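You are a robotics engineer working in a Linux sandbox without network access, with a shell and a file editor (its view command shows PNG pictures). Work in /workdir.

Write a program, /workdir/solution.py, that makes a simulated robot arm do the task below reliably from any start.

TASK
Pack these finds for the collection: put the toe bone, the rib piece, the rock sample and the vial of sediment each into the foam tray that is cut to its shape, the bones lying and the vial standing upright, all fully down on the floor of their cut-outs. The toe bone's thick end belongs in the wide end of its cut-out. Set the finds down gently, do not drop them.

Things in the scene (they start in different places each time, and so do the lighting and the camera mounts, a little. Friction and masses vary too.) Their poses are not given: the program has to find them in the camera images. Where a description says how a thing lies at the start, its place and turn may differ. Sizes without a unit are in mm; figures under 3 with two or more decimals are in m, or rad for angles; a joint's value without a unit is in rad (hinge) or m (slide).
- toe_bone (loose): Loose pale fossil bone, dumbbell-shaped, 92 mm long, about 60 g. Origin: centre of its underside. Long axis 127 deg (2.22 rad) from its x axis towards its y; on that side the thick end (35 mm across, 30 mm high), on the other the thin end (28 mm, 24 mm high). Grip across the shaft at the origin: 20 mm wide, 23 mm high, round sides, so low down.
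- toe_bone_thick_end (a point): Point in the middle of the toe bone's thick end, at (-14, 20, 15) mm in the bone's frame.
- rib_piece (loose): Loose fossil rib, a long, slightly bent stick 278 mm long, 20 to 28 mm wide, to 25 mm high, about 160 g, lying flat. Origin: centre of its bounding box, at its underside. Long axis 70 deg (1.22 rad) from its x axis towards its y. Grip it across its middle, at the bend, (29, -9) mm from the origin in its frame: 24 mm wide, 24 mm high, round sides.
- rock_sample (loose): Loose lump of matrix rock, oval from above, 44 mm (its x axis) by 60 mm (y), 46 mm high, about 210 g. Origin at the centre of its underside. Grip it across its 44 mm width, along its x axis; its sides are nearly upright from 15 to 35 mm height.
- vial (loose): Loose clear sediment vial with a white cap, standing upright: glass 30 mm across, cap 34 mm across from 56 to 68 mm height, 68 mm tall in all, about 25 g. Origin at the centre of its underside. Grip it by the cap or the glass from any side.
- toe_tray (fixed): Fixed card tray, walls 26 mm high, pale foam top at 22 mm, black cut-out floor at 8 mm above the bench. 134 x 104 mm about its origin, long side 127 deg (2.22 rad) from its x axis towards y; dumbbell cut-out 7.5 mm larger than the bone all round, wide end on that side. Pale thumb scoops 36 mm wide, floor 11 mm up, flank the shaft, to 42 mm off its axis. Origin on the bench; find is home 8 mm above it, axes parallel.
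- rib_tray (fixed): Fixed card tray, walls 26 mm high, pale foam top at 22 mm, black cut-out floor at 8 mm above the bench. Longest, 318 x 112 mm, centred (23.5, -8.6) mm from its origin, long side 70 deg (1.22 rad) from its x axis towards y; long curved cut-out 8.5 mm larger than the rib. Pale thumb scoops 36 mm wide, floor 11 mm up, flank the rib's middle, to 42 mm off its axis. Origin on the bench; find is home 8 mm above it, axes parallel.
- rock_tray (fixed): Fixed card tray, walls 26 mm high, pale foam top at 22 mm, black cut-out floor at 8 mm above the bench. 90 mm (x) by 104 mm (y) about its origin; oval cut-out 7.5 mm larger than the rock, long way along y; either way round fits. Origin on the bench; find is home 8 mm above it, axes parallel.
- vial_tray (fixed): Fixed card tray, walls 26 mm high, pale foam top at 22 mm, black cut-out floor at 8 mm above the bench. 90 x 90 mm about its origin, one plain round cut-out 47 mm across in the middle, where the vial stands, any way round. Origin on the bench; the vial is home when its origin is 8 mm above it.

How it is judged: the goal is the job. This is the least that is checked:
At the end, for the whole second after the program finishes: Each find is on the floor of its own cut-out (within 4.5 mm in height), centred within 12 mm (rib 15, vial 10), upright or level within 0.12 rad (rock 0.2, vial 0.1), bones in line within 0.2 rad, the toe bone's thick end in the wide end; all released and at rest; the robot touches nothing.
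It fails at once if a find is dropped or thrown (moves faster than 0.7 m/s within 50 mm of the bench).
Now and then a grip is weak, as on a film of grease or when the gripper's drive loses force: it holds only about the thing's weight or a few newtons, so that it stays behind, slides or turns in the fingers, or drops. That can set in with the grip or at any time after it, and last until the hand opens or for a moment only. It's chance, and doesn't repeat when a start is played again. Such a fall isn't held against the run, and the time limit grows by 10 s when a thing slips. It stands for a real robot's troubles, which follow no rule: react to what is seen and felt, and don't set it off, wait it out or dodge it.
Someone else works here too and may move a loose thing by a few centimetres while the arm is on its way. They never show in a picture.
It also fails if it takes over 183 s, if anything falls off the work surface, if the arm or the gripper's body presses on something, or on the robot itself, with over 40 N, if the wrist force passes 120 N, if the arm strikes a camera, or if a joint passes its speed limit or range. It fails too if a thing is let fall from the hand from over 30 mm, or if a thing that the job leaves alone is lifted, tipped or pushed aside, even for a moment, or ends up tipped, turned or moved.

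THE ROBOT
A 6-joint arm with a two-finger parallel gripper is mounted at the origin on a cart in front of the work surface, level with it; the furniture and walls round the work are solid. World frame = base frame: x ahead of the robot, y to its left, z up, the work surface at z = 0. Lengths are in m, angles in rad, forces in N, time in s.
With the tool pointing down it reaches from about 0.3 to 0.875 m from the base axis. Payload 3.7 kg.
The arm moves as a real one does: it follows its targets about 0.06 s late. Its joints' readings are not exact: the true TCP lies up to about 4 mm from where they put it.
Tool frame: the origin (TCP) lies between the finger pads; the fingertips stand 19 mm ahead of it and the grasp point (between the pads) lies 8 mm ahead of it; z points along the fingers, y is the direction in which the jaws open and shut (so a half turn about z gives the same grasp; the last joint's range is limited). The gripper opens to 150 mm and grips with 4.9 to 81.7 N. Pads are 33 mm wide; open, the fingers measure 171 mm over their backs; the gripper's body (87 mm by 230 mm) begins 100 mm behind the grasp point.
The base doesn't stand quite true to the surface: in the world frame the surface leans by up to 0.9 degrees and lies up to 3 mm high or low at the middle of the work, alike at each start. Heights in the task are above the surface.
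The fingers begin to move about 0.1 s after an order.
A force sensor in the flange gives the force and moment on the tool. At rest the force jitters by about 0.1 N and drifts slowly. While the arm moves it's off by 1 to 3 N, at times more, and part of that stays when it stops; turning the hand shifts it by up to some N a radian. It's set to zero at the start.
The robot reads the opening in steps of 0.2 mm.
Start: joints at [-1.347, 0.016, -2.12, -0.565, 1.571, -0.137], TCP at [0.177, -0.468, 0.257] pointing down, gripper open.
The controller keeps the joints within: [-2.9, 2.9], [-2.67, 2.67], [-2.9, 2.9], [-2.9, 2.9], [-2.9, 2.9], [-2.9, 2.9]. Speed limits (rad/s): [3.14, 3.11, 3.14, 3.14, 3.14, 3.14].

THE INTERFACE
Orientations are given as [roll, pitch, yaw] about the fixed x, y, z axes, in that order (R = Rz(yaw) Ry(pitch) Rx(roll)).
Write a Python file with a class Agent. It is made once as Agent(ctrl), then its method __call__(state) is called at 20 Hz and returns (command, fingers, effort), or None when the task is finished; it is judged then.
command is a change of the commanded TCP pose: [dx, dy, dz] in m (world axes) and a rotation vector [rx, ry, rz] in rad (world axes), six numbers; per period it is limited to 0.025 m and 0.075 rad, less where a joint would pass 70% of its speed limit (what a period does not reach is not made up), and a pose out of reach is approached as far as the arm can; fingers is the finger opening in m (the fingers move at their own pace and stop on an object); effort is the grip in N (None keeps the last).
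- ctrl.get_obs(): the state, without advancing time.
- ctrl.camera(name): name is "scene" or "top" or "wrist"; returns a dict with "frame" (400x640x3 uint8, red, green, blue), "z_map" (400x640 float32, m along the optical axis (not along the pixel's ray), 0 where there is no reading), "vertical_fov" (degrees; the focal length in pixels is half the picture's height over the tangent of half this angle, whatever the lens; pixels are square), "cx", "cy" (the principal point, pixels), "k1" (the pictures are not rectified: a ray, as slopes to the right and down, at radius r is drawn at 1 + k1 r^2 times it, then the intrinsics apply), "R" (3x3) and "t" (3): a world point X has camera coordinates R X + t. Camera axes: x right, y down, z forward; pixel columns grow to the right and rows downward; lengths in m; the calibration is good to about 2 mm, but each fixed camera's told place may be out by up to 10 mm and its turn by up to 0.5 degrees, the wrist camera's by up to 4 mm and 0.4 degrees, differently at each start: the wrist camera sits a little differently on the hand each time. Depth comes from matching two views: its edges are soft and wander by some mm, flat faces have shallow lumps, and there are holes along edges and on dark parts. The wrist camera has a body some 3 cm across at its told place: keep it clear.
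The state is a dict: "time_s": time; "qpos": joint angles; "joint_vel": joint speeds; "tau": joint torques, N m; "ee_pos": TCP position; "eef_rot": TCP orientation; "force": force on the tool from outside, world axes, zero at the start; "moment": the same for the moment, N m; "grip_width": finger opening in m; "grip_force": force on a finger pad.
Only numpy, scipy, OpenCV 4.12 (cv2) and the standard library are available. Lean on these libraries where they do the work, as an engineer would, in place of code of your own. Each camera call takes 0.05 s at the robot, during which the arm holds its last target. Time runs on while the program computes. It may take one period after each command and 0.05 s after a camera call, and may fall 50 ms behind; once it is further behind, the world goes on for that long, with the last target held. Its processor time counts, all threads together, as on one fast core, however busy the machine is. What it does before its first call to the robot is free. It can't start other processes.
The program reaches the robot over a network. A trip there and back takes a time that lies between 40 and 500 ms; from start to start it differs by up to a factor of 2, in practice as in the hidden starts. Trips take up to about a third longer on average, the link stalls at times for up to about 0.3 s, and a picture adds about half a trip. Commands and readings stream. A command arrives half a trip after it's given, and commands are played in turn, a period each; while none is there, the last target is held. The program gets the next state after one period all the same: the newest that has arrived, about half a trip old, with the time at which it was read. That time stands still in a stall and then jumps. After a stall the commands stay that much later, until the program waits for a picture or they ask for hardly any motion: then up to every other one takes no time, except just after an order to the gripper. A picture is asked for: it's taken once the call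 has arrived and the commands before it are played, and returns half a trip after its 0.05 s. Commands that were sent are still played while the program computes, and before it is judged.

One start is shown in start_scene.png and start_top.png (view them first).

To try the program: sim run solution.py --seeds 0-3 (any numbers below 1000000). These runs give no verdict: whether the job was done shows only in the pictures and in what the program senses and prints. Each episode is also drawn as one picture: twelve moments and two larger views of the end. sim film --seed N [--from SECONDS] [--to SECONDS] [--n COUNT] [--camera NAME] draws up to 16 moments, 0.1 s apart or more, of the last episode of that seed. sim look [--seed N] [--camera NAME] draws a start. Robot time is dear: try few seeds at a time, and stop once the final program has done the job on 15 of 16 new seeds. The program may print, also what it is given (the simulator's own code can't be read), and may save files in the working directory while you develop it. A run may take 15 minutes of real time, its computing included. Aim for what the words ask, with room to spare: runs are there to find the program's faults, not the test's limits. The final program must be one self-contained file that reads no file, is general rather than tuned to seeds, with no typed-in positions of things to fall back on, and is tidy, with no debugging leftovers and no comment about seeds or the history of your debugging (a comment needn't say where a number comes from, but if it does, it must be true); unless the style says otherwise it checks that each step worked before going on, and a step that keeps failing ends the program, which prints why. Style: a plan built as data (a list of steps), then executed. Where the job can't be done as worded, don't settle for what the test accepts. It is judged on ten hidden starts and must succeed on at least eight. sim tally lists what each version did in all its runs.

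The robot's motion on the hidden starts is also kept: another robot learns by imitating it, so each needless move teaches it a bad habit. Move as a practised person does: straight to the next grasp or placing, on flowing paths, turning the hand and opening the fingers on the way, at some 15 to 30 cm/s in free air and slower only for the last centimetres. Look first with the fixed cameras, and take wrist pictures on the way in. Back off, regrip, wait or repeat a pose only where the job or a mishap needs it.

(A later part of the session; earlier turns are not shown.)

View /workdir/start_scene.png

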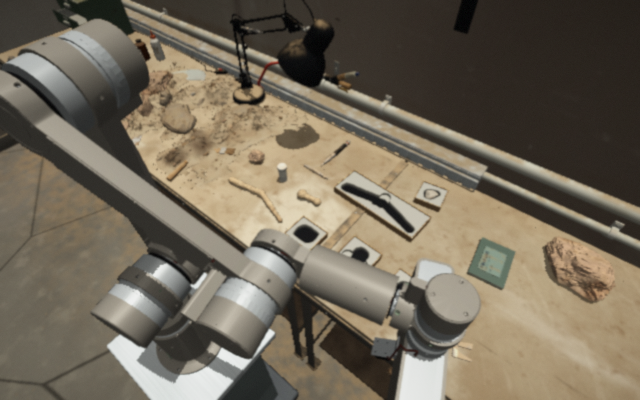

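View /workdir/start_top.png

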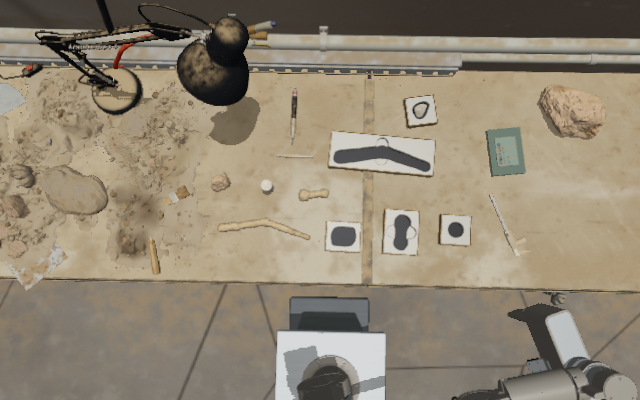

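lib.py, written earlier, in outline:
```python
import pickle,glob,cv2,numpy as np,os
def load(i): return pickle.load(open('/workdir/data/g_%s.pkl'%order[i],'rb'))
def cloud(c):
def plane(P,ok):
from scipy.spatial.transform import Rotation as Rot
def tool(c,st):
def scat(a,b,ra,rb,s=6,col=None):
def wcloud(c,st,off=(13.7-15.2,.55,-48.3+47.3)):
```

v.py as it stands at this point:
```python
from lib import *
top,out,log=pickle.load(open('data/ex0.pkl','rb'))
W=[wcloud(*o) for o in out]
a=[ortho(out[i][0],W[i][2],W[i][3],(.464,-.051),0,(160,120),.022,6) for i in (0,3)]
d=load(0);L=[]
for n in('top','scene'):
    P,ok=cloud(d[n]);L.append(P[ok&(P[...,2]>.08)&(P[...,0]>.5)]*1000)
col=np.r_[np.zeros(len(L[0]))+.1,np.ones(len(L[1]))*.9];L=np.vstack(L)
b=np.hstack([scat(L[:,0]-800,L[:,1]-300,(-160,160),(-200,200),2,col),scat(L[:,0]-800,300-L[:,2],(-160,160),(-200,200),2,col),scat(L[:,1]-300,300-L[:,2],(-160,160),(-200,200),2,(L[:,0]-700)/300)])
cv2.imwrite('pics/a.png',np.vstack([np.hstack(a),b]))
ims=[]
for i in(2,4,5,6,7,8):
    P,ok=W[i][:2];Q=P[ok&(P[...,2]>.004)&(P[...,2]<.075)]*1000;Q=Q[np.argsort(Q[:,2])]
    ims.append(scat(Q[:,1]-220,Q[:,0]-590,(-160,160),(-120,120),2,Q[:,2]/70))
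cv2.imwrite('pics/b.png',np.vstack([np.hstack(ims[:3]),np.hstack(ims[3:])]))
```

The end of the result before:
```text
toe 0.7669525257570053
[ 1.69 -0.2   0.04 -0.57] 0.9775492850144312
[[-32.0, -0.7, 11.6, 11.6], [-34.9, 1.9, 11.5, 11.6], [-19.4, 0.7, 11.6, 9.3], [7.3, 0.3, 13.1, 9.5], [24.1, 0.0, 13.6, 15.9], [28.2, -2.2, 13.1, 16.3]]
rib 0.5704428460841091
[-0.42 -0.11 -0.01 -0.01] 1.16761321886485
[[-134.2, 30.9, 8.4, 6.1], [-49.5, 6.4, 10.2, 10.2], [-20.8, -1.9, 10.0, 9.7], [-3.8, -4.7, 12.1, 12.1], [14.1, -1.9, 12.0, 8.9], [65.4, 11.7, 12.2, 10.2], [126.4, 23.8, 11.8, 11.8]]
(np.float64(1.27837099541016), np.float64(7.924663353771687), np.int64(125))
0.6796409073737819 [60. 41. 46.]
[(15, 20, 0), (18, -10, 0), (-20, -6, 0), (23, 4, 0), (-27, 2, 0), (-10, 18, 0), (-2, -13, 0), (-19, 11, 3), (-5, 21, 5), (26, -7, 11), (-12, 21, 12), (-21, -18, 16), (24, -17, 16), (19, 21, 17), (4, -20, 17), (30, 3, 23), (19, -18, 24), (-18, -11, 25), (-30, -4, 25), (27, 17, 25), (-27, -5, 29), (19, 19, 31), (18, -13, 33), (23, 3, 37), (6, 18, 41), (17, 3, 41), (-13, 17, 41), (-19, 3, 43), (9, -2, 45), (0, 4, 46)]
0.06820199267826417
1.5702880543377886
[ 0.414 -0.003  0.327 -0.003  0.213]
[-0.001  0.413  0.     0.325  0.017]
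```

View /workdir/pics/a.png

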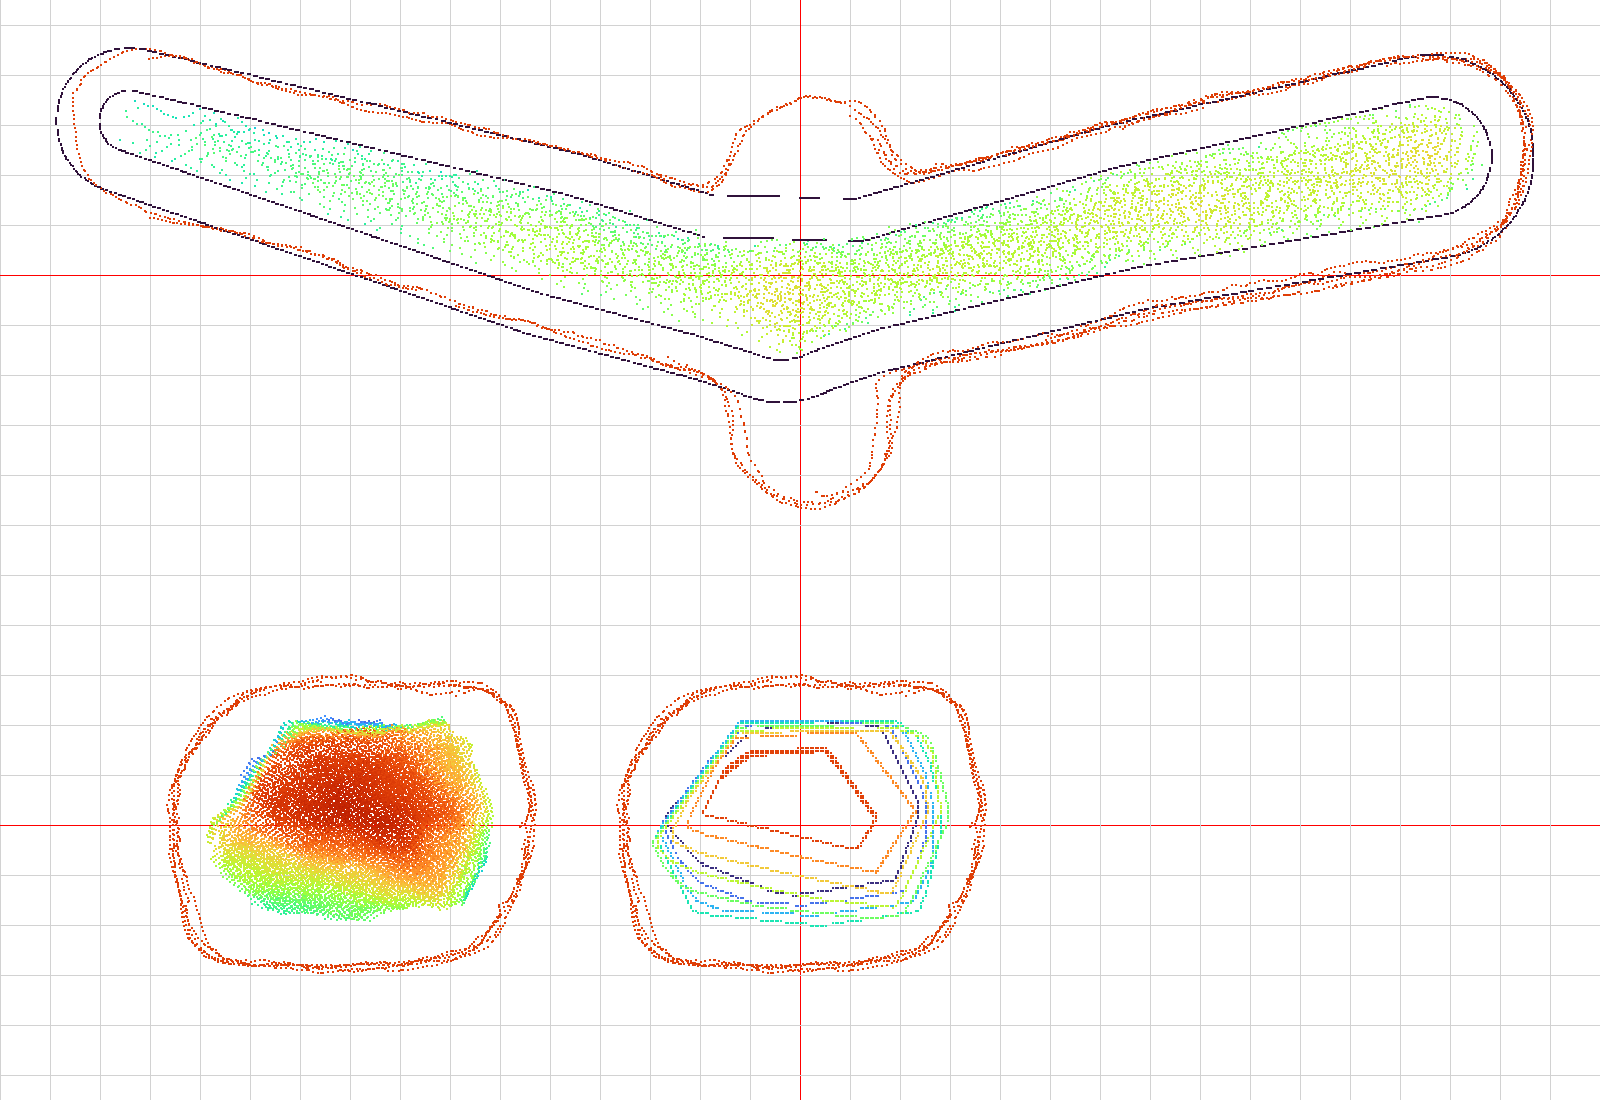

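```bash
cd /workdir; cat > solution.py <<'E'
"""Pack the toe bone, the rib piece, the rock sample and the vial into their foam trays.

The fixed cameras give a rough layout, from which a plan (a list of steps) is built. Wrist
pictures on the way in sharpen each grasp and placing. Every step checks its own outcome; after
a mishap the rest of the plan is rebuilt.

Lengths are in mm, angles in rad. Poses are 4x4 matrices in the bench frame: the base frame,
tilted so that z is normal to the bench. A find's frame has its origin on the underside, x along
the find and y across the grip; at home it is its tray's frame raised by FLOOR. The hand frame
is the tool frame turned half round about x, so that its z points up.
"""
import itertools
from collections import Counter, namedtuple

import cv2
import numpy as np
from scipy import ndimage
from scipy.optimize import least_squares
from scipy.spatial import ConvexHull
from scipy.spatial.transform import Rotation

PERIOD = 0.05
CRUISE, CLIMB, TURN_RATE = 270.0, 170.0, 1.3
FLOOR, SCOOP_FLOOR, FOAM, WALL = 8.0, 11.0, 22.0, 26.0      # heights in a tray
TIP, PAD_HALF, FINGER = 19.0, 16.5, 10.5                    # fingertip reach, half width, thickness
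FINGER_SIDE, PAD_HEEL = 16.1, 47.3                          # hand x and z of two faces in the wrist view
SHOULDER_OFFSET, WRIST_RANGE = 68.0, 2.7
LOOK_HEIGHT = 108.0                                         # of the TCP, for the picture of a find
OVERHEAD = 130.0                                            # the hand's body keeps clear of all above
MAX_MISHAPS = 5                                             # per find
CELL, MAP_CORNER, MAP_SHAPE = 4.0, np.array([260.0, -620.0]), (170, 310)

# Plan view of the gripper's body and the wrist camera.
HAND_OUTLINE = np.array([(x, y) for x in (-45, 0, 30) for y in (-115, -60, 0, 60, 115)]
                        + [(93, -24), (85, -40), (85, -8)], float)


class Mishap(Exception):
    """A step did not work out; `remedy` names the steps to take before the find is tried again."""

    def __init__(self, reason, *remedy):
        super().__init__(reason)
        self.remedy = remedy


# ---------------------------------------------------------------------------------- geometry

def pose(x=0.0, y=0.0, z=0.0, roll=0.0, pitch=0.0, yaw=0.0):
    T = np.eye(4)
    T[:3, :3] = Rotation.from_euler("xyz", [roll, pitch, yaw]).as_matrix()
    T[:3, 3] = x, y, z
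    return T


def coords(T, near_yaw=0.0):
    """The six arguments of pose() that give T, with the yaw nearest to near_yaw."""
    roll, pitch = np.arctan2(T[2, 1], T[2, 2]), -np.arcsin(np.clip(T[2, 0], -1, 1))
    return np.r_[T[:3, 3], roll, pitch, near_yaw + wrap(heading(T) - near_yaw)]


def wrap(angle, period=2 * np.pi):
    return (angle + period / 2) % period - period / 2


def heading(T):
    return np.arctan2(T[1, 0], T[0, 0])


def tilt(T):
    return np.arccos(np.clip(T[2, 2], -1, 1))


def apply(T, points):
    return points @ T[:3, :3].T + T[:3, 3]


def unapply(T, points):
    return (points - T[:3, 3]) @ T[:3, :3]


def thin(points, count):
    return points[::max(1, len(points) // count)]


def cells(points):
    """Map indices of points."""
    index = np.rint((points[..., :2] - MAP_CORNER) / CELL).astype(int)
    return tuple(np.clip(index[..., k], 0, MAP_SHAPE[k] - 1) for k in (0, 1))


def fingertips(opening):
    """Points round both fingertips, in the hand frame."""
    return np.array([(x, side * (opening / 2 + y), -TIP)
                     for x in (-PAD_HALF, 0, PAD_HALF) for y in (0, FINGER) for side in (-1, 1)])


def wrist_turn(place, yaw):
    """The last joint's angle with the hand pointing down at this place and yaw."""
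    x, y = place[:2]
    return np.arctan2(y, x) - np.arcsin(SHOULDER_OFFSET / np.hypot(x, y)) - yaw


# ------------------------------------------------------------------------------------ shapes

def ball_chain(*balls):
    """Signed distance to a solid swept through balls (x, y, z, radius)."""
    balls = np.array(balls, float)

    def distance(p):
        parts = []
        for a, step in zip(balls, np.diff(balls, axis=0)):
            t = np.clip((p - a[:3]) @ step[:3] / (step[:3] @ step[:3]), 0, 1)
            parts.append(np.linalg.norm(p - a[:3] - t[:, None] * step[:3], axis=1) - a[3] - t * step[3])
        return np.min(parts, axis=0)
    return distance


def convex_solid(*corners):
    faces = ConvexHull(corners).equations
    return lambda p: (p @ faces[:, :3].T + faces[:, 3]).max(axis=1)


def cylinder_stack(*parts):
    """Signed distance to upright cylinders (radius, bottom, top)."""
    return lambda p: np.min([np.max([np.hypot(p[:, 0], p[:, 1]) - radius, bottom - p[:, 2], p[:, 2] - top], axis=0)
                             for radius, bottom, top in parts], axis=0)


class Find:
    """A find, the way it is gripped, and its tray."""

    def __init__(self, name, shape, size, grip, width, effort, tray, margin, turns, tray_look):
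        self.name, self.size, self.width, self.effort = name, np.array(size, float), width, effort
        self.grip = pose(grip[0], grip[1], grip[2] + TIP)   # `grip` lies between the fingertips
        self.tray_size, self.margin, self.tray_look = np.array(tray, float), margin, tray_look
        self.turns = turns                                  # ways round it fits its cut-out; 0 for any
        self.is_bone, self.is_round = turns == 1, turns == 0

        reach = np.ceil(self.tray_size / 2) + 10
        self.corner = np.r_[-reach, -15]
        grid = np.moveaxis(np.mgrid[-reach[0]:reach[0] + 1, -reach[1]:reach[1] + 1, -15:size[2] + 16], 0, -1)
        self.field = np.array([shape(slab.reshape(-1, 3)).reshape(slab.shape[:2]) for slab in grid], np.float32)
        self.top = np.where(self.field <= 0, grid[..., 2], 0).max(axis=2)
        self.skin = np.random.default_rng(0).permutation(grid[np.abs(self.field) < 0.5])[:400]
        self.outline = self.field[..., 20:-20].min(axis=2)
        if turns == 2:
            self.outline = np.minimum(self.outline, self.outline[::-1, ::-1])

    def _sample(self, table, p):
        index = p[:, :table.ndim] - self.corner[:table.ndim]
        return ndimage.map_coordinates(table, index.T, output=float, order=1, mode="nearest")

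    def distance(self, p):
        return self._sample(self.field, p)

    def height(self, p):
        return self._sample(self.top, p)

    def cutout_distance(self, p):
        return self._sample(self.outline, p) - self.margin

    def rim_distance(self, p):
        return (np.abs(p[:, :2]) - self.tray_size / 2).max(axis=1)

    def foam_distance(self, p):
        """Signed distance, seen from above, to the tray's raised part."""
        hole = self.cutout_distance(p)
        if self.is_bone:
            x, y = (p[:, :2] - self.grip[:2, 3]).T
            hole = np.minimum(hole, np.hypot(x, np.maximum(np.abs(y) - 24, 0)) - 18)
        return np.maximum(self.rim_distance(p), -hole)

    def tray_height(self, p):
        return np.select([self.rim_distance(p) > 0, self.rim_distance(p) > -2, self.foam_distance(p) < 0,
                          self.cutout_distance(p) > 0], [0, WALL, FOAM, SCOOP_FLOOR], FLOOR)


def make_finds():
    toe = ball_chain((-32, -0.7, 11.6, 11.6), (-34.9, 1.9, 11.5, 11.6), (-19.4, 0.7, 11.6, 9.3),
                     (7.3, 0.3, 13.1, 9.5), (24.1, 0, 13.6, 15.9), (28.2, -2.2, 13.1, 16.3))
    rib = ball_chain((-132.5, 30.4, 8.4, 6.1), (-49.5, 6.4, 10.2, 10.2), (-20.8, -1.9, 10, 9.7),
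                     (-3.8, -4.7, 12.1, 12.1), (14.1, -1.9, 12, 8.9), (65.4, 11.7, 12.2, 10.2),
                     (126.4, 23.8, 11.8, 11.8))
    rock = convex_solid((15, 20, 0), (18, -10, 0), (-20, -6, 0), (23, 4, 0), (-27, 2, 0), (-10, 18, 0),
                        (-2, -13, 0), (-19, 11, 3), (-5, 21, 5), (26, -7, 11), (-12, 21, 12), (-21, -18, 16),
                        (24, -17, 16), (19, 21, 17), (4, -20, 17), (30, 3, 23), (19, -18, 24), (-18, -11, 25),
                        (-30, -4, 25), (27, 17, 25), (-27, -5, 29), (19, 19, 31), (18, -13, 33), (23, 3, 37),
                        (6, 18, 41), (17, 3, 41), (-13, 17, 41), (-19, 3, 43), (9, -2, 45), (0, 4, 46))
    vial = cylinder_stack((15, 0, 68), (17, 56, 68))
    return [
        Find("toe bone", toe, size=(92, 35, 30), grip=(0, 0, 6), width=20, effort=30,
             tray=(134, 104), margin=7.0, turns=1, tray_look=75),
        Find("rib piece", rib, size=(278, 54, 25), grip=(1.8, -5.3, 6), width=24, effort=40,
             tray=(318, 112), margin=8.5, turns=1, tray_look=95),
        Find("rock sample", rock, size=(60, 44, 46), grip=(0, 0, 16.5), width=44, effort=30,
             tray=(104, 90), margin=8.0, turns=2, tray_look=90),
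        Find("vial", vial, size=(34, 34, 68), grip=(0, 0, 32), width=34, effort=15,
             tray=(90, 90), margin=6.5, turns=0, tray_look=102),
    ]


# -------------------------------------------------------------------------------- perception

def camera_pose(shot):
    T = np.eye(4)
    T[:3, :3], T[:3, 3] = shot["R"], 1000 * np.asarray(shot["t"])
    return np.linalg.inv(T)


class View:
    """A picture as a point per pixel, taken by a camera whose pose is `eye`."""

    def __init__(self, shot, eye):
        depth = 1000 * cv2.medianBlur(shot["z_map"], 3)
        focal = len(depth) / 2 / np.tan(np.radians(shot["vertical_fov"]) / 2)
        K = np.array([[focal, 0, shot["cx"]], [0, focal, shot["cy"]], [0, 0, 1]])
        self.points = cv2.transform(self.rays(K, shot["k1"], depth.shape) * depth[..., None], eye[:3])
        self.eye = eye[:3, 3].copy()
        self.grey = cv2.cvtColor(shot["frame"], cv2.COLOR_RGB2GRAY)
        self.valid = depth > 0
        step = cv2.magnitude(cv2.Sobel(depth, -1, 1, 0, ksize=5), cv2.Sobel(depth, -1, 0, 1, ksize=5)) / 128
        # Depth change per pixel width: large on the false slopes that soft edges make.
        self.slope = cv2.dilate(step * float(focal) / np.maximum(depth, 1), None)
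        self.plane = np.zeros(3)

    ray_cache = {}

    @classmethod
    def rays(cls, K, k1, shape):
        key = (K.tobytes(), k1)
        if key not in cls.ray_cache:
            pixels = np.dstack(np.indices(shape, np.float32)[::-1]).reshape(-1, 1, 2)
            slopes = cv2.undistortPoints(pixels, K, np.array([k1, 0, 0, 0])).reshape(*shape, 2)
            cls.ray_cache[key] = np.dstack([slopes, np.ones(shape, np.float32)])
        return cls.ray_cache[key]

    def level(self):
        """Fit the bench's plane and make z the height above it."""
        p = self.points[::4, ::4][self.valid[::4, ::4]].astype(float)
        p = p[(np.abs(p[:, 2]) < 20) & (p[:, 0] > MAP_CORNER[0]) & (np.hypot(p[:, 0], p[:, 1]) < 875)]
        if len(p) < 200:
            raise Mishap("the bench is not in view")
        A = np.c_[p[:, :2], np.ones(len(p))]
        self.plane = np.array([0, 0, np.percentile(p[:, 2], 35)])
        for gate in (6, 4, 3, 3, 2.5):
            near = np.abs(A @ self.plane - p[:, 2]) < gate
            self.plane = np.linalg.lstsq(A[near], p[near, 2], rcond=None)[0]
        a, b, c = self.plane.tolist()
        self.points[..., 2] -= a * self.points[..., 0] + b * self.points[..., 1] + c
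        self.eye[2] -= self.bench_z(self.eye)
        return self

    def bench_z(self, place):
        return self.plane @ np.r_[place[:2], 1]

    def surface(self, low, high, max_slope=1.7):
        z = self.points[..., 2]
        return self.points[self.valid & (self.slope < max_slope) & (z > low) & (z < high)].astype(float)

    def along_rays(self, points, height):
        """Where the rays to these points pass a height."""
        return points + (self.eye - points) * ((height - points[:, 2]) / (self.eye[2] - points[:, 2]))[:, None]

    def contour(self, height, ceiling):
        """Points where the surface passes a height, away from all that is above the ceiling."""
        z = self.points[..., 2]
        usable = cv2.erode((self.valid & (z < ceiling) & (z > -6)).astype(np.uint8), None, iterations=3) > 0
        above, found = z > height, []
        for a, b in ((np.s_[1:], np.s_[:-1]), (np.s_[:, 1:], np.s_[:, :-1])):
            crossing = usable[a] & usable[b] & (above[a] != above[b])
            p, q = self.points[a][crossing], self.points[b][crossing]
            found.append(p + (q - p) * ((height - p[:, 2]) / (q[:, 2] - p[:, 2]))[:, None])
        return np.vstack(found).astype(float)


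def height_map(points):
    index = np.ravel_multi_index(cells(points), MAP_SHAPE)
    total, count = (np.bincount(index, w, np.prod(MAP_SHAPE)) for w in (points[:, 2], None))
    return (total / np.maximum(count, 1)).reshape(MAP_SHAPE).astype(np.float32)


def match(heights, relief, size, yaws, near=None, within=0.0):
    """Best level pose of a relief in a height map, and the share of it left unexplained."""
    half = int((np.hypot(*size[:2]) / 2 + 10) / CELL)
    start, window = np.zeros(2, int), np.pad(heights, half)
    if near is not None:
        start = np.array(cells(near - within))
        stop = np.array(cells(near + within)) + 2 * half + 1
        window = window[start[0]:stop[0], start[1]:stop[1]]
    grid = CELL * np.mgrid[-half:half + 1, -half:half + 1].reshape(2, -1).T
    upright = relief(grid).reshape(2 * half + 1, -1).astype(np.float32)
    best = (np.inf, None, None)
    for yaw in yaws:
        template = cv2.warpAffine(upright, cv2.getRotationMatrix2D((half, half), np.degrees(yaw), 1), upright.shape)
        mask = cv2.dilate((template > 2).astype(np.float32), None, iterations=2)
        cost, _, spot, _ = cv2.minMaxLoc(cv2.matchTemplate(window, template, cv2.TM_SQDIFF, mask=mask))
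        best = min(best, (cost / np.sum(template ** 2), spot[::-1], yaw))
    return pose(*(MAP_CORNER + CELL * (start + best[1])), yaw=best[2]), best[0]


def circle(count, span=2 * np.pi):
    return np.arange(count) * span / count


def planar(x):
    return pose(x[0], x[1], yaw=x[2] / 100)


def fit_dark_floor(view, find, guess):
    """Sharpen a tray's pose on its black floor, which also tells its two ends apart."""
    points, grey = view.points[view.valid], view.grey[view.valid]
    near = np.abs(points[:, 0] - guess[0, 3]) + np.abs(points[:, 1] - guess[1, 3]) < find.tray_size[0]
    points, grey = view.along_rays(points[near], (FLOOR + FOAM) / 2), grey[near]
    inside = find.rim_distance(unapply(guess, points)) < -7
    dark, pale = np.percentile(grey[inside], [10, 70])
    points, shade = points[inside], np.clip((grey[inside] - dark) / max(pale - dark, 1), 0, 1)
    fits = []
    for start in [guess, guess @ pose(yaw=np.pi)][:2 if find.is_bone else 1]:
        def residual(x):
            edge = find.cutout_distance(unapply(start @ planar(x), points))
            return np.r_[0.5 + 0.5 * np.tanh(edge / 3) - shade, x[2] * find.is_round]
        fit = least_squares(residual, np.zeros(3), max_nfev=10)
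        fits.append((fit.cost, start @ planar(fit.x)))
    return min(fits, key=lambda f: f[0])[1]


def fit_tray(view, find, guess):
    """A tray's pose from its edges in a wrist view, or None."""
    T, _ = match(height_map(view.surface(4, WALL + 3, np.inf)), find.tray_height, find.tray_size,
                 [heading(guess)], guess[:2, 3], 30)
    edges = view.contour((FLOOR + FOAM) / 2, WALL + 4)
    for gate in (8, 3):
        low = thin(edges[np.abs(find.foam_distance(unapply(T, edges))) < gate], 500)
        if len(low) < 150:
            return None
        # A wall facing away from the camera shows as an edge on the ray past its top.
        outer = find.rim_distance(unapply(T, low)) > -6
        both = np.vstack([low, view.along_rays(low, np.where(outer, WALL - 1, FOAM))])
        fit = least_squares(lambda x: find.foam_distance(unapply(T @ planar(x), both)).reshape(2, -1).min(axis=0),
                            np.zeros(3), loss="soft_l1", max_nfev=12)
        T = T @ planar(fit.x)
    return T if np.median(np.abs(fit.fun)) < 1.0 else None


def fit_find(find, points, guess, free, gates=(9, 4)):
    """Fit a find to points by changing the `free` ones of its six coordinates.

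    Gives the pose and the distances from it of the points that it was fitted to.
    """
    middle = pose(z=find.size[2] / 2)
    scale = np.array([1, 1, 1, 0.03, 0.03, 0.03])

    def moved(x):
        change = np.zeros(6)
        change[free] = x
        T = pose(*(change * scale))
        T[:3, 3] += middle[:3, 3] - T[:3, :3] @ middle[:3, 3]
        return guess @ T

    x = np.zeros(len(free))
    for gate in gates:
        near = thin(points[find.distance(unapply(moved(x), points)) < gate], 400)
        if len(near) < 100:
            return guess, np.array([np.inf])
        x = least_squares(lambda x: np.r_[find.distance(unapply(moved(x), near)), 0.3 * x], x,
                          loss="soft_l1", max_nfev=15, ftol=1e-3).x
    return moved(x), np.abs(find.distance(unapply(moved(x), near)))


def finger_offset(points, opening):
    """How far the wrist camera misplaces the open fingers, given its points in the hand frame."""
    x, y, z = points[(np.abs(points[:, 0]) < 25) & (points[:, 2] > -5) & (points[:, 2] < 80)].T
    pads = [np.median(y[(np.abs(side * y - opening / 2) < 7) & (np.abs(x) < 8) & (z < 35)]) for side in (-1, 1)]
    behind_pad = np.abs(y - np.mean(pads)) - opening / 2
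    side = np.median(x[(np.abs(behind_pad - 6) < 2) & (x > 8)])
    heel = np.median(z[(np.abs(behind_pad - 1.5) < 0.7) & (np.abs(x) < 8) & (np.abs(z - PAD_HEEL) < 8)])
    return np.clip(np.nan_to_num([side - FINGER_SIDE, np.mean(pads), heel - PAD_HEEL]), -6, 6)


class Layout:
    """What is known about the places of things."""

    def __init__(self, top, finds):
        heights = height_map(top.surface(-15, OVERHEAD, np.inf))
        self.trays, self.places = {}, {}
        self.clutter = cv2.medianBlur(heights, 3)
        grid = np.c_[MAP_CORNER + CELL * np.indices(MAP_SHAPE).reshape(2, -1).T, np.zeros(heights.size)]
        for find in finds:
            count = int(np.clip(find.size[0] / 4, 20, 60))
            tray, tray_cost = match(heights, find.tray_height, find.tray_size, circle(count // 2, np.pi))
            place, cost = match(heights, find.height, find.size, circle(1 if find.is_round else count))
            if tray_cost > 0.3 or cost > 0.5:
                raise Mishap(f"the {find.name} or its tray is not to be seen")
            self.trays[find], self.places[find] = fit_dark_floor(top, find, tray), place
            self.clutter[find.cutout_distance(unapply(place, grid)).reshape(MAP_SHAPE) < 5] = 0
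        overhead = height_map(top.surface(OVERHEAD, 600, 6)) > 0
        overhead = ndimage.binary_opening(ndimage.binary_closing(overhead))
        overhead[:cells(np.array([330, 0]))[0]] = False     # the robot itself
        self.room = CELL * ndimage.distance_transform_edt(~overhead)

    def skyline(self, held):
        """Height map of what a move has to clear, with more room left round the loose finds."""
        heights = cv2.dilate(self.clutter, cv2.getStructuringElement(cv2.MORPH_ELLIPSE, (11, 11)))
        loose = np.zeros_like(heights)
        for find, place in self.places.items():
            if find is not held:
                skin = apply(place, find.skin)
                np.maximum.at(loose, cells(skin), skin[:, 2])
        return np.maximum(heights, cv2.dilate(loose, cv2.getStructuringElement(cv2.MORPH_ELLIPSE, (21, 21))))

    def body_room(self, start, goal):
        """Least distance from the hand's body to anything tall on a move between two (x, y, yaw)."""
        x, y, yaw = np.linspace(start, goal, 9).T[..., None]
        u, v = HAND_OUTLINE.T
        return self.room[cells(np.dstack([x + u * np.cos(yaw) - v * np.sin(yaw),
                                          y + u * np.sin(yaw) + v * np.cos(yaw)]))].min()


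# ---------------------------------------------------------------------------------- planning

Step = namedtuple("Step", "action find yaw", defaults=(None, None))


def hand_turns(find, place, tray):
    """The (x, y, yaw) pairs, at the find and at its tray, with which the wrist can move it."""
    source, target = (place @ find.grip)[:2, 3], (tray @ find.grip)[:2, 3]
    if find.is_round:
        pairs = [(yaw, yaw) for yaw in circle(20) - np.pi]
    else:
        pairs = [(heading(place) + i * np.pi, heading(tray) + j * np.pi)
                 for i, j in itertools.product(range(-2, 3), repeat=2) if find.turns == 2 or (i - j) % 2 == 0]
    return [((*source, a), (*target, b)) for a, b in pairs
            if max(abs(wrist_turn(source, a)), abs(wrist_turn(target, b))) < WRIST_RANGE]


def build_plan(layout, finds, hand):
    """Steps that pack the finds, in the order and with the hand turns that take the least time."""
    known = {}

    def effort(start, goal):
        if (start, goal) not in known:
            travel = np.hypot(goal[0] - start[0], goal[1] - start[1]) / CRUISE
            turn = abs(goal[2] - start[2]) / TURN_RATE
            crowding = max(0.0, 50 - layout.body_room(start, goal)) / 10
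            known[start, goal] = max(travel, turn) + 0.2 * turn + crowding ** 2
        return known[start, goal]

    options = {find: hand_turns(find, layout.places[find], layout.trays[find]) for find in finds}
    tours = []
    for order in itertools.permutations(finds):
        partial = [(0.0, tuple(hand[[0, 1, 5]]), [])]
        for find in order:
            partial = [min(((cost + effort(at, pick) + effort(pick, put), put, jobs + [(find, pick[2], put[2])])
                            for cost, at, jobs in partial), key=lambda tour: tour[0])
                       for pick, put in options[find]]
        tours += partial
    if not tours:
        raise Mishap("the wrist cannot turn far enough")
    plan = []
    for find, pick_yaw, put_yaw in min(tours, key=lambda tour: tour[0])[2]:
        plan += [Step("approach", find, pick_yaw), Step("grasp", find), Step("carry", find, put_yaw),
                 Step("lower", find), Step("release", find)]
    return plan + [Step("withdraw")]


def arch(skyline, start, goal, load, clearance):
    """Legs (coordinates, speed) of an arch on which `load`, points in the hand frame, clears the skyline."""
    share = np.linspace(0, 1, 25)
    path = np.linspace(start, goal, len(share))
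    for q in path:
        points = apply(pose(q[0], q[1], 0, *q[3:6]), load)
        q[2] = max(q[2], np.max(skyline[cells(points)] - points[:, 2]) + clearance)
    outline = np.r_[np.c_[share, path[:, 2]], [(0, -1e3), (1, -1e3)]]
    crest = np.sort(ConvexHull(outline).vertices)[:-2]
    bulge = min(15.0, 0.05 * np.linalg.norm((goal - start)[:2])) * np.sqrt(4 * share * (1 - share))
    path[:, 2] = np.interp(share, share[crest], path[crest, 2]) + bulge
    path[0, 2] = max(start[2], path[0, 2] - clearance / 2)
    return [(path[0], CLIMB)] + [(q, CRUISE) for q in path[1:]] + [(goal, CLIMB)]


def trajectory(start, legs):
    """One set of coordinates per period along the legs, with corners and speed changes smoothed."""
    knots = np.array([start] + [q for q, _ in legs])
    steps = np.diff(knots, axis=0)
    spans = np.maximum(np.linalg.norm(steps[:, :3], axis=1) / [speed for _, speed in legs],
                       np.linalg.norm(steps[:, 3:6], axis=1) / TURN_RATE)
    times = np.r_[0, np.cumsum(spans + 1e-6)]
    window = np.hanning(11)[1:-1]
    ticks = PERIOD * np.arange(-3, np.ceil(times[-1] / PERIOD) + 5)
    path = np.column_stack([np.interp(ticks, times, column) for column in knots.T])
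    return ndimage.convolve1d(path, window / window.sum(), axis=0, mode="nearest")


def raised(q, height):
    return q + height * np.eye(7)[2]


# --------------------------------------------------------------------------------- execution

class Agent:
    def __init__(self, ctrl):
        self.ctrl = ctrl
        self.finds = make_finds()
        self.packed = []
        self.state, self.stale = None, 0
        self.bench = np.eye(4)      # the bench frame in the world
        self.bench_z = 0.0          # the bench's height under the hand, as last seen
        self.mount = self.told_mount = None
        self.layout = None
        self.q = None               # commanded x, y, z, roll, pitch, yaw and opening
        self.effort = 20.0
        self.in_hand, self.held_width = None, 0.0
        self.program = self.run()

    def __call__(self, state):
        self.stale = self.stale + 1 if self.state and state["time_s"] == self.state["time_s"] else 0
        self.state = state
        return next(self.program, None)

    def run(self):
        mishaps = Counter()
        try:
            self.survey()
            plan = build_plan(self.layout, self.finds, self.q)
            while plan:
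                step = plan.pop(0)
                try:
                    yield from getattr(self, step.action)(step)
                except Mishap as mishap:
                    print(f"{self.state['time_s']:.1f} s, {step.action} {step.find.name}: {mishap}")
                    raise
            print("All four finds are packed.")
        except Mishap as mishap:
            print(f"Stopped: {mishap}")

    # Sensing

    def hand(self):
        """The hand's pose as the joints report it."""
        tool = pose(*(1000 * np.asarray(self.state["ee_pos"])), *self.state["eef_rot"])
        return np.linalg.inv(self.bench) @ tool @ pose(roll=np.pi)

    def opening(self):
        return 1000 * self.state["grip_width"]

    def survey(self):
        """Find the bench's lean and the layout, and true the wrist camera on the fingers."""
        top, scene, wrist = (self.ctrl.camera(name) for name in ("top", "scene", "wrist"))
        a, b, _ = np.mean([View(shot, camera_pose(shot)).level().plane for shot in (top, scene)], axis=0)
        self.bench = pose(z=-a * (MAP_CORNER[0] + CELL * MAP_SHAPE[0] / 2), roll=b, pitch=-a)
        self.layout = Layout(View(top, np.linalg.inv(self.bench) @ camera_pose(top)).level(), self.finds)
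        self.told_mount = np.linalg.inv(self.bench @ self.hand()) @ camera_pose(wrist)
        fingers = View(wrist, self.told_mount).surface(-TIP, 100, np.inf)
        self.mount = pose(*-finger_offset(fingers, self.opening())) @ self.told_mount
        self.q = np.r_[coords(self.hand()), self.opening()]

    def look(self):
        """Take a wrist picture. The bench frame's height and the hand's coordinates are reset by it."""
        shot = self.ctrl.camera("wrist")
        self.state = self.ctrl.get_obs()
        hand = np.linalg.inv(self.bench) @ camera_pose(shot) @ np.linalg.inv(self.told_mount)
        view = View(shot, hand @ self.mount).level()
        self.bench = self.bench @ pose(z=view.bench_z(self.q))
        self.q[:6] = coords(self.hand(), self.q[5])
        return view

    def off_fingers(self, points):
        """The points that are not on the fingers."""
        x, y, z = unapply(self.hand(), points).T
        behind_pad = np.abs(y) - self.opening() / 2
        on_finger = (np.abs(x) < PAD_HALF + 4) & (z > -TIP - 4) & (behind_pad > -2) & (behind_pad < FINGER + 5)
        return points[~on_finger & (z < 70)]

    # Moving

    def command(self, q):
        before, after = self.bench @ pose(*self.q[:6]), self.bench @ pose(*q[:6])
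        self.q = q.copy()
        turn = Rotation.from_matrix(after[:3, :3] @ before[:3, :3].T).as_rotvec()
        return np.r_[(after - before)[:3, 3] / 1000, turn], q[6] / 1000, self.effort

    def move(self, legs, until=None):
        """Follow the legs; tells whether `until` cut the move short."""
        for q in trajectory(self.q, legs):
            if until and until():
                return True
            yield self.command(q)
        return False

    def feel_down(self, legs):
        """Follow the legs down until something pushes back; gives the hand's height there, or None."""
        forces = [self.state["force"][2]]
        for q in trajectory(self.q, legs):
            while self.stale > 1 and self.q[2] - q[2] < 2:
                yield self.command(self.q)
            forces.append(self.state["force"][2])
            creeping = self.q[2] - q[2] < 0.3 and len(forces) > 15
            if forces[-1] - np.median(forces[-12:]) > (2.5 if creeping else 7):
                height = self.hand()[2, 3]
                yield self.command(raised(self.q, max(0.0, height - self.q[2] - 0.1)))
                return height
            yield self.command(q)
        return None

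    def set_fingers(self, opening, done, periods=30):
        """Order an opening and wait until `done`; tells whether that came about."""
        for _ in range(periods):
            yield self.command(np.r_[self.q[:6], opening])
            if done():
                return True
        return False

    # Steps

    def approach(self, step):
        find = step.find
        x, y = (self.layout.places[find] @ find.grip)[:2, 3]
        goal = np.array([x, y, LOOK_HEIGHT + 8 * find.is_round, 0, 0, step.yaw, find.width + 32])
        yield from self.move(arch(self.layout.skyline(None), self.q, goal, fingertips(goal[6]), 18))

    def grasp(self, step):
        find = step.find
        view = self.look()
        points = self.off_fingers(view.surface(6, 85))
        guess = self.layout.places[find]
        yaws = heading(guess) + (circle(1) if find.is_round else circle(int(np.clip(find.size[0] / 3, 24, 60))))
        place, cost = match(height_map(view.surface(-5, 80, 4)), find.height, find.size, yaws, guess[:2, 3], 80)
        place, errors = fit_find(find, points, place, [0, 1] if find.is_round else [0, 1, 5])
        self.note("sight", find, cost, errors.mean(), coords(place), coords(place) - coords(guess))
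        if errors.mean() > 1.2:
            raise Mishap("it is not where it was", "search")
        self.layout.places[find] = place
        goal = np.r_[coords(place @ find.grip), find.width + 18]
        goal[5] = self.q[5] + (0 if find.is_round else wrap(goal[5] - self.q[5], np.pi))
        over = min(find.size[2] + TIP + 8, self.q[2] - 10) - goal[2]
        if (yield from self.feel_down([(raised(goal, over), CLIMB), (raised(goal, 8), 110), (goal, 50)])) is not None:
            raise Mishap("the fingers met something on the way down", "search")
        self.effort = find.effort
        yield from self.set_fingers(0, lambda: self.state["grip_force"] > 0.7 * find.effort)
        self.held_width = self.opening()
        self.note("grip", find, self.held_width, self.state["grip_force"], coords(self.hand(), goal[5]) - goal[:6])
        if abs(self.held_width - find.width) > 6:
            raise Mishap("the fingers did not close on it", "search")
        self.in_hand = np.linalg.inv(self.hand()) @ place

    def carry(self, step):
        find = step.find
        x, y = (self.layout.trays[find] @ find.grip)[:2, 3]
        goal = np.array([x, y, find.tray_look, 0, 0, step.yaw, 0])
        legs = arch(self.layout.skyline(find), self.q, goal, apply(self.in_hand, find.skin), 18)
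        if (yield from self.move(legs, lambda: self.opening() < self.held_width - 8)):
            raise Mishap("it slipped out of the fingers", "search")

    def lower(self, step):
        find = step.find
        view = self.look()
        tray = fit_tray(view, find, self.layout.trays[find])
        if tray is None:
            raise Mishap("the tray is not in view")
        self.note("tray", find, coords(tray), coords(tray) - coords(self.layout.trays[find]))
        self.layout.trays[find] = tray
        points = self.off_fingers(view.surface(WALL + 6, 200))
        expected = self.hand() @ self.in_hand
        full, errors = fit_find(find, points, expected, [0, 1, 2, 3, 4, 5])
        self.note("held6", find, errors.mean(), len(errors), coords(np.linalg.inv(expected) @ full))
        held, errors = fit_find(find, points, expected, [0, 1] if find.is_round else [0, 1, 5])
        self.note("held3", find, errors.mean(), len(errors), coords(np.linalg.inv(expected) @ held))
        turn = 0.0 if find.is_round else wrap(heading(tray) - heading(held), 2 * np.pi / find.turns)
        home = pose(*tray[:2, 3], FLOOR, yaw=heading(held) + turn)
        goal = np.r_[coords(home @ np.linalg.inv(held) @ self.hand(), self.q[5]), 0]
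        if find.is_bone:
            along = tray[:2, 0]
            self.note("along", find, along @ (goal[:2] - (tray @ find.grip)[:2, 3]), wrap(goal[5] - heading(tray), np.pi))
            goal[:2] -= along * (along @ (goal[:2] - (tray @ find.grip)[:2, 3]))
        self.in_hand = np.linalg.inv(self.hand()) @ held
        touch = yield from self.feel_down([(raised(goal, 24), 120), (raised(goal, 16), 60), (raised(goal, 10), 22),
                                           (raised(goal, 1), 10 if find.is_bone else 18), (raised(goal, -3.5), 3)])
        self.note("touch", find, touch and touch - goal[2], coords(self.hand(), goal[5]) - goal[:6])
        if touch is not None and touch > goal[2] + 3.5:
            raise Mishap("it caught on the foam")

    def release(self, step):
        find = step.find
        expected = self.hand() @ self.in_hand
        opening = self.opening() + (7 if find.is_bone else 12)
        yield from self.set_fingers(opening, lambda: False, 5)
        view = self.look()
        points = self.off_fingers(view.surface(FLOOR + 8, 90))
        points = points[find.cutout_distance(unapply(self.layout.trays[find], points)) < -3]
        place, errors = fit_find(find, points, expected, [0, 1, 2, 3, 4, 5])
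        self.note("home", find, errors.mean(), len(errors), self.opening() - opening, coords(np.linalg.inv(self.layout.trays[find]) @ place))
        self.layout.places[find] = place
        self.packed.append(find)

    def withdraw(self, step):
        yield from self.move([(raised(self.q, 70), CLIMB)])

    def note(self, *a):
        pass
E
cat > devtail.py <<'E'

import pickle, time
np.set_printoptions(suppress=True, linewidth=200, precision=3)
Base = Agent
class Tap:
    def __init__(s, c): s.c = c; s.shots = []
    def get_obs(s): return s.c.get_obs()
    def camera(s, n):
        r = s.c.camera(n); s.shots.append((n, r, s.c.get_obs())); return r
class Agent(Base):
    def __init__(s, c):
        super().__init__(Tap(c)); s.log = []
    def note(s, k, f, *a):
        print('%5.1f' % s.state['time_s'], k, f.name, *[np.round(x, 2) if isinstance(x, (float, np.floating)) else x for x in a])
    def __call__(s, st):
        t = time.process_time(); r = super().__call__(st)
        s.log.append((st, None if s.q is None else s.q.copy(), time.process_time() - t))
        if r is None:
            k = '%.5f' % s.ctrl.shots[0][1]['t'][0]; print('key', k, 'cpu', [round(l[2], 2) for l in s.log if l[2] > .04])
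            pickle.dump((s.ctrl.shots, s.log), open('/workdir/data/r_%s.pkl' % k, 'wb'))
        return r
E
cat > off.py <<'E'
import os; os.environ['OMP_NUM_THREADS']=os.environ['OPENBLAS_NUM_THREADS']='1'
from lib import load,cv2,np
import solution as S,time
cv2.setNumThreads(1)
np.set_printoptions(suppress=True, linewidth=200, precision=2)
t=time.time();F=S.make_finds();print(time.time()-t);S.make_finds=lambda:F
m0=S.match;costs=[]
def m(*a,**k):
    r=m0(*a,**k);costs.append(r[1]);return r
S.match=m
class C:
    def camera(s,n): return d[n]
ims=[]
for i in range(12):
    d=load(i);a=S.Agent(C());a.state=d['st'];costs.clear();t=time.process_time();a.survey();t1=time.process_time();pl=S.build_plan(a.layout,a.finds,a.q)
    print(i,round(t1-t,2),round(time.process_time()-t1,2),np.array(costs),(a.mount-a.told_mount)[:3,3],[(s.find.name[:3],round(float(s.yaw),1)) for s in pl if s.yaw is not None])
    c=d['top'];im=cv2.resize(c['frame'][...,::-1],None,fx=3,fy=3);f=200/np.tan(np.radians(c['vertical_fov'])/2)
    def draw(P,col,r=1):
        X=S.apply(a.bench,P)/1000@c['R'].T+c['t']
        for u in (X[:,:2]/X[:,2:]*f+[c['cx'],c['cy']])*3+1: cv2.circle(im,tuple(u.astype(int)),r,col,-1)
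    G=np.mgrid[-170:170,-60:60,15:16].reshape(3,-1).T*1.
    for fd in F:
        draw(S.apply(a.layout.places[fd],G[abs(fd.cutout_distance(G))<.3]),(0,0,255));draw(S.apply(a.layout.trays[fd],G[abs(fd.foam_distance(G))<.3]),(0,255,0))
        for T in(a.layout.places[fd],a.layout.trays[fd]): draw(S.apply(T,np.array([[28.,0,15]])),(255,0,0),6)
    ims.append(cv2.resize(im[180:900,420:1620],None,fx=.5,fy=.5,interpolation=cv2.INTER_AREA))
cv2.imwrite('pics/a.png',np.vstack([np.hstack(ims[i:i+3]) for i in range(0,12,3)]))
E
python3 off.py
```

View /workdir/pics/a.png

```text
1.8868894577026367
0 1.82 0.02 [0.11 0.15 0.12 0.12 0.12 0.06 0.09 0.21] [ 2.4   0.57 -1.25] [('rib', -1.7), ('rib', 1.5), ('roc', 2.2), ('roc', 1.4), ('toe', -0.3), ('toe', -0.0), ('via', -0.3), ('via', -0.3)]
1 1.69 0.02 [0.16 0.11 0.12 0.21 0.14 0.1  0.14 0.21] [ 1.9  -3.43  0.32] [('rib', 1.6), ('rib', -1.6), ('toe', -1.4), ('toe', 0.1), ('via', 0.3), ('via', 0.3), ('roc', 0.3), ('roc', 1.6)]
2 1.6 0.03 [0.12 0.11 0.1  0.13 0.12 0.08 0.14 0.23] [3.   0.22 1.27] [('roc', 1.9), ('roc', 1.8), ('via', 2.2), ('via', 2.2), ('rib', 2.6), ('rib', 1.4), ('toe', 1.4), ('toe', -0.0)]
3 1.81 0.02 [0.13 0.09 0.09 0.16 0.11 0.11 0.12 0.13] [ 0.03 -0.54 -1.85] [('roc', 1.3), ('roc', 1.4), ('rib', 1.6), ('rib', 1.7), ('toe', 1.4), ('toe', 0.1), ('via', 0.0), ('via', 0.0)]
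4 1.74 0.02 [0.16 0.12 0.08 0.13 0.17 0.09 0.14 0.23] [-0.94 -0.39  0.66] [('rib', -1.4), ('rib', -1.5), ('via', -1.3), ('via', -1.3), ('roc', -1.3), ('roc', -1.4), ('toe', -1.5), ('toe', -3.3)]
5 1.6 0.03 [0.15 0.08 0.13 0.16 0.13 0.08 0.15 0.2 ] [-2.68  0.36  2.29] [('roc', -1.3), ('roc', -1.3), ('rib', -1.7), ('rib', -1.5), ('toe', -1.8), ('toe', -3.0), ('via', -2.2), ('via', -2.2)]
6 1.72 0.03 [0.17 0.1  0.11 0.17 0.11 0.12 0.13 0.25] [ 0.77  0.43 -0.9 ] [('rib', -1.5), ('rib', -1.5), ('via', -2.2), ('via', -2.2), ('roc', -1.6), ('roc', -1.4), ('toe', -1.2), ('toe', -3.0)]
7 1.66 0.03 [0.18 0.08 0.08 0.14 0.15 0.09 0.14 0.24] [ 0.34 -1.58 -0.44] [('rib', 1.3), ('rib', -1.7), ('via', -2.2), ('via', -2.2), ('roc', -1.3), ('roc', -1.5), ('toe', -1.5), ('toe', -3.3)]
8 1.68 0.02 [0.16 0.06 0.08 0.14 0.18 0.07 0.14 0.19] [ 0.98 -1.81 -0.52] [('rib', -1.7), ('rib', 1.5), ('toe', 0.5), ('toe', 0.1), ('via', -0.3), ('via', -0.3), ('roc', 0.6), ('roc', 1.5)]
9 1.7 0.03 [0.14 0.14 0.11 0.17 0.18 0.05 0.13 0.18] [ 0.18  1.03 -0.27] [('via', -0.6), ('via', -0.6), ('roc', -0.6), ('roc', -1.4), ('rib', -1.5), ('rib', -1.6), ('toe', -2.5), ('toe', 0.1)]
10 1.75 0.03 [0.12 0.11 0.09 0.11 0.17 0.07 0.12 0.17] [ 2.23 -3.03  0.85] [('toe', -1.1), ('toe', 0.1), ('via', -0.3), ('via', -0.3), ('rib', -1.4), ('rib', 1.7), ('roc', 0.9), ('roc', 1.8)]
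11 1.7 0.02 [0.13 0.13 0.12 0.18 0.17 0.08 0.11 0.17] [3.44 0.73 3.14] [('via', 1.3), ('via', 1.3), ('toe', 1.9), ('toe', -0.2), ('rib', -1.4), ('rib', -1.5), ('roc', -1.9), ('roc', -1.7)]
```

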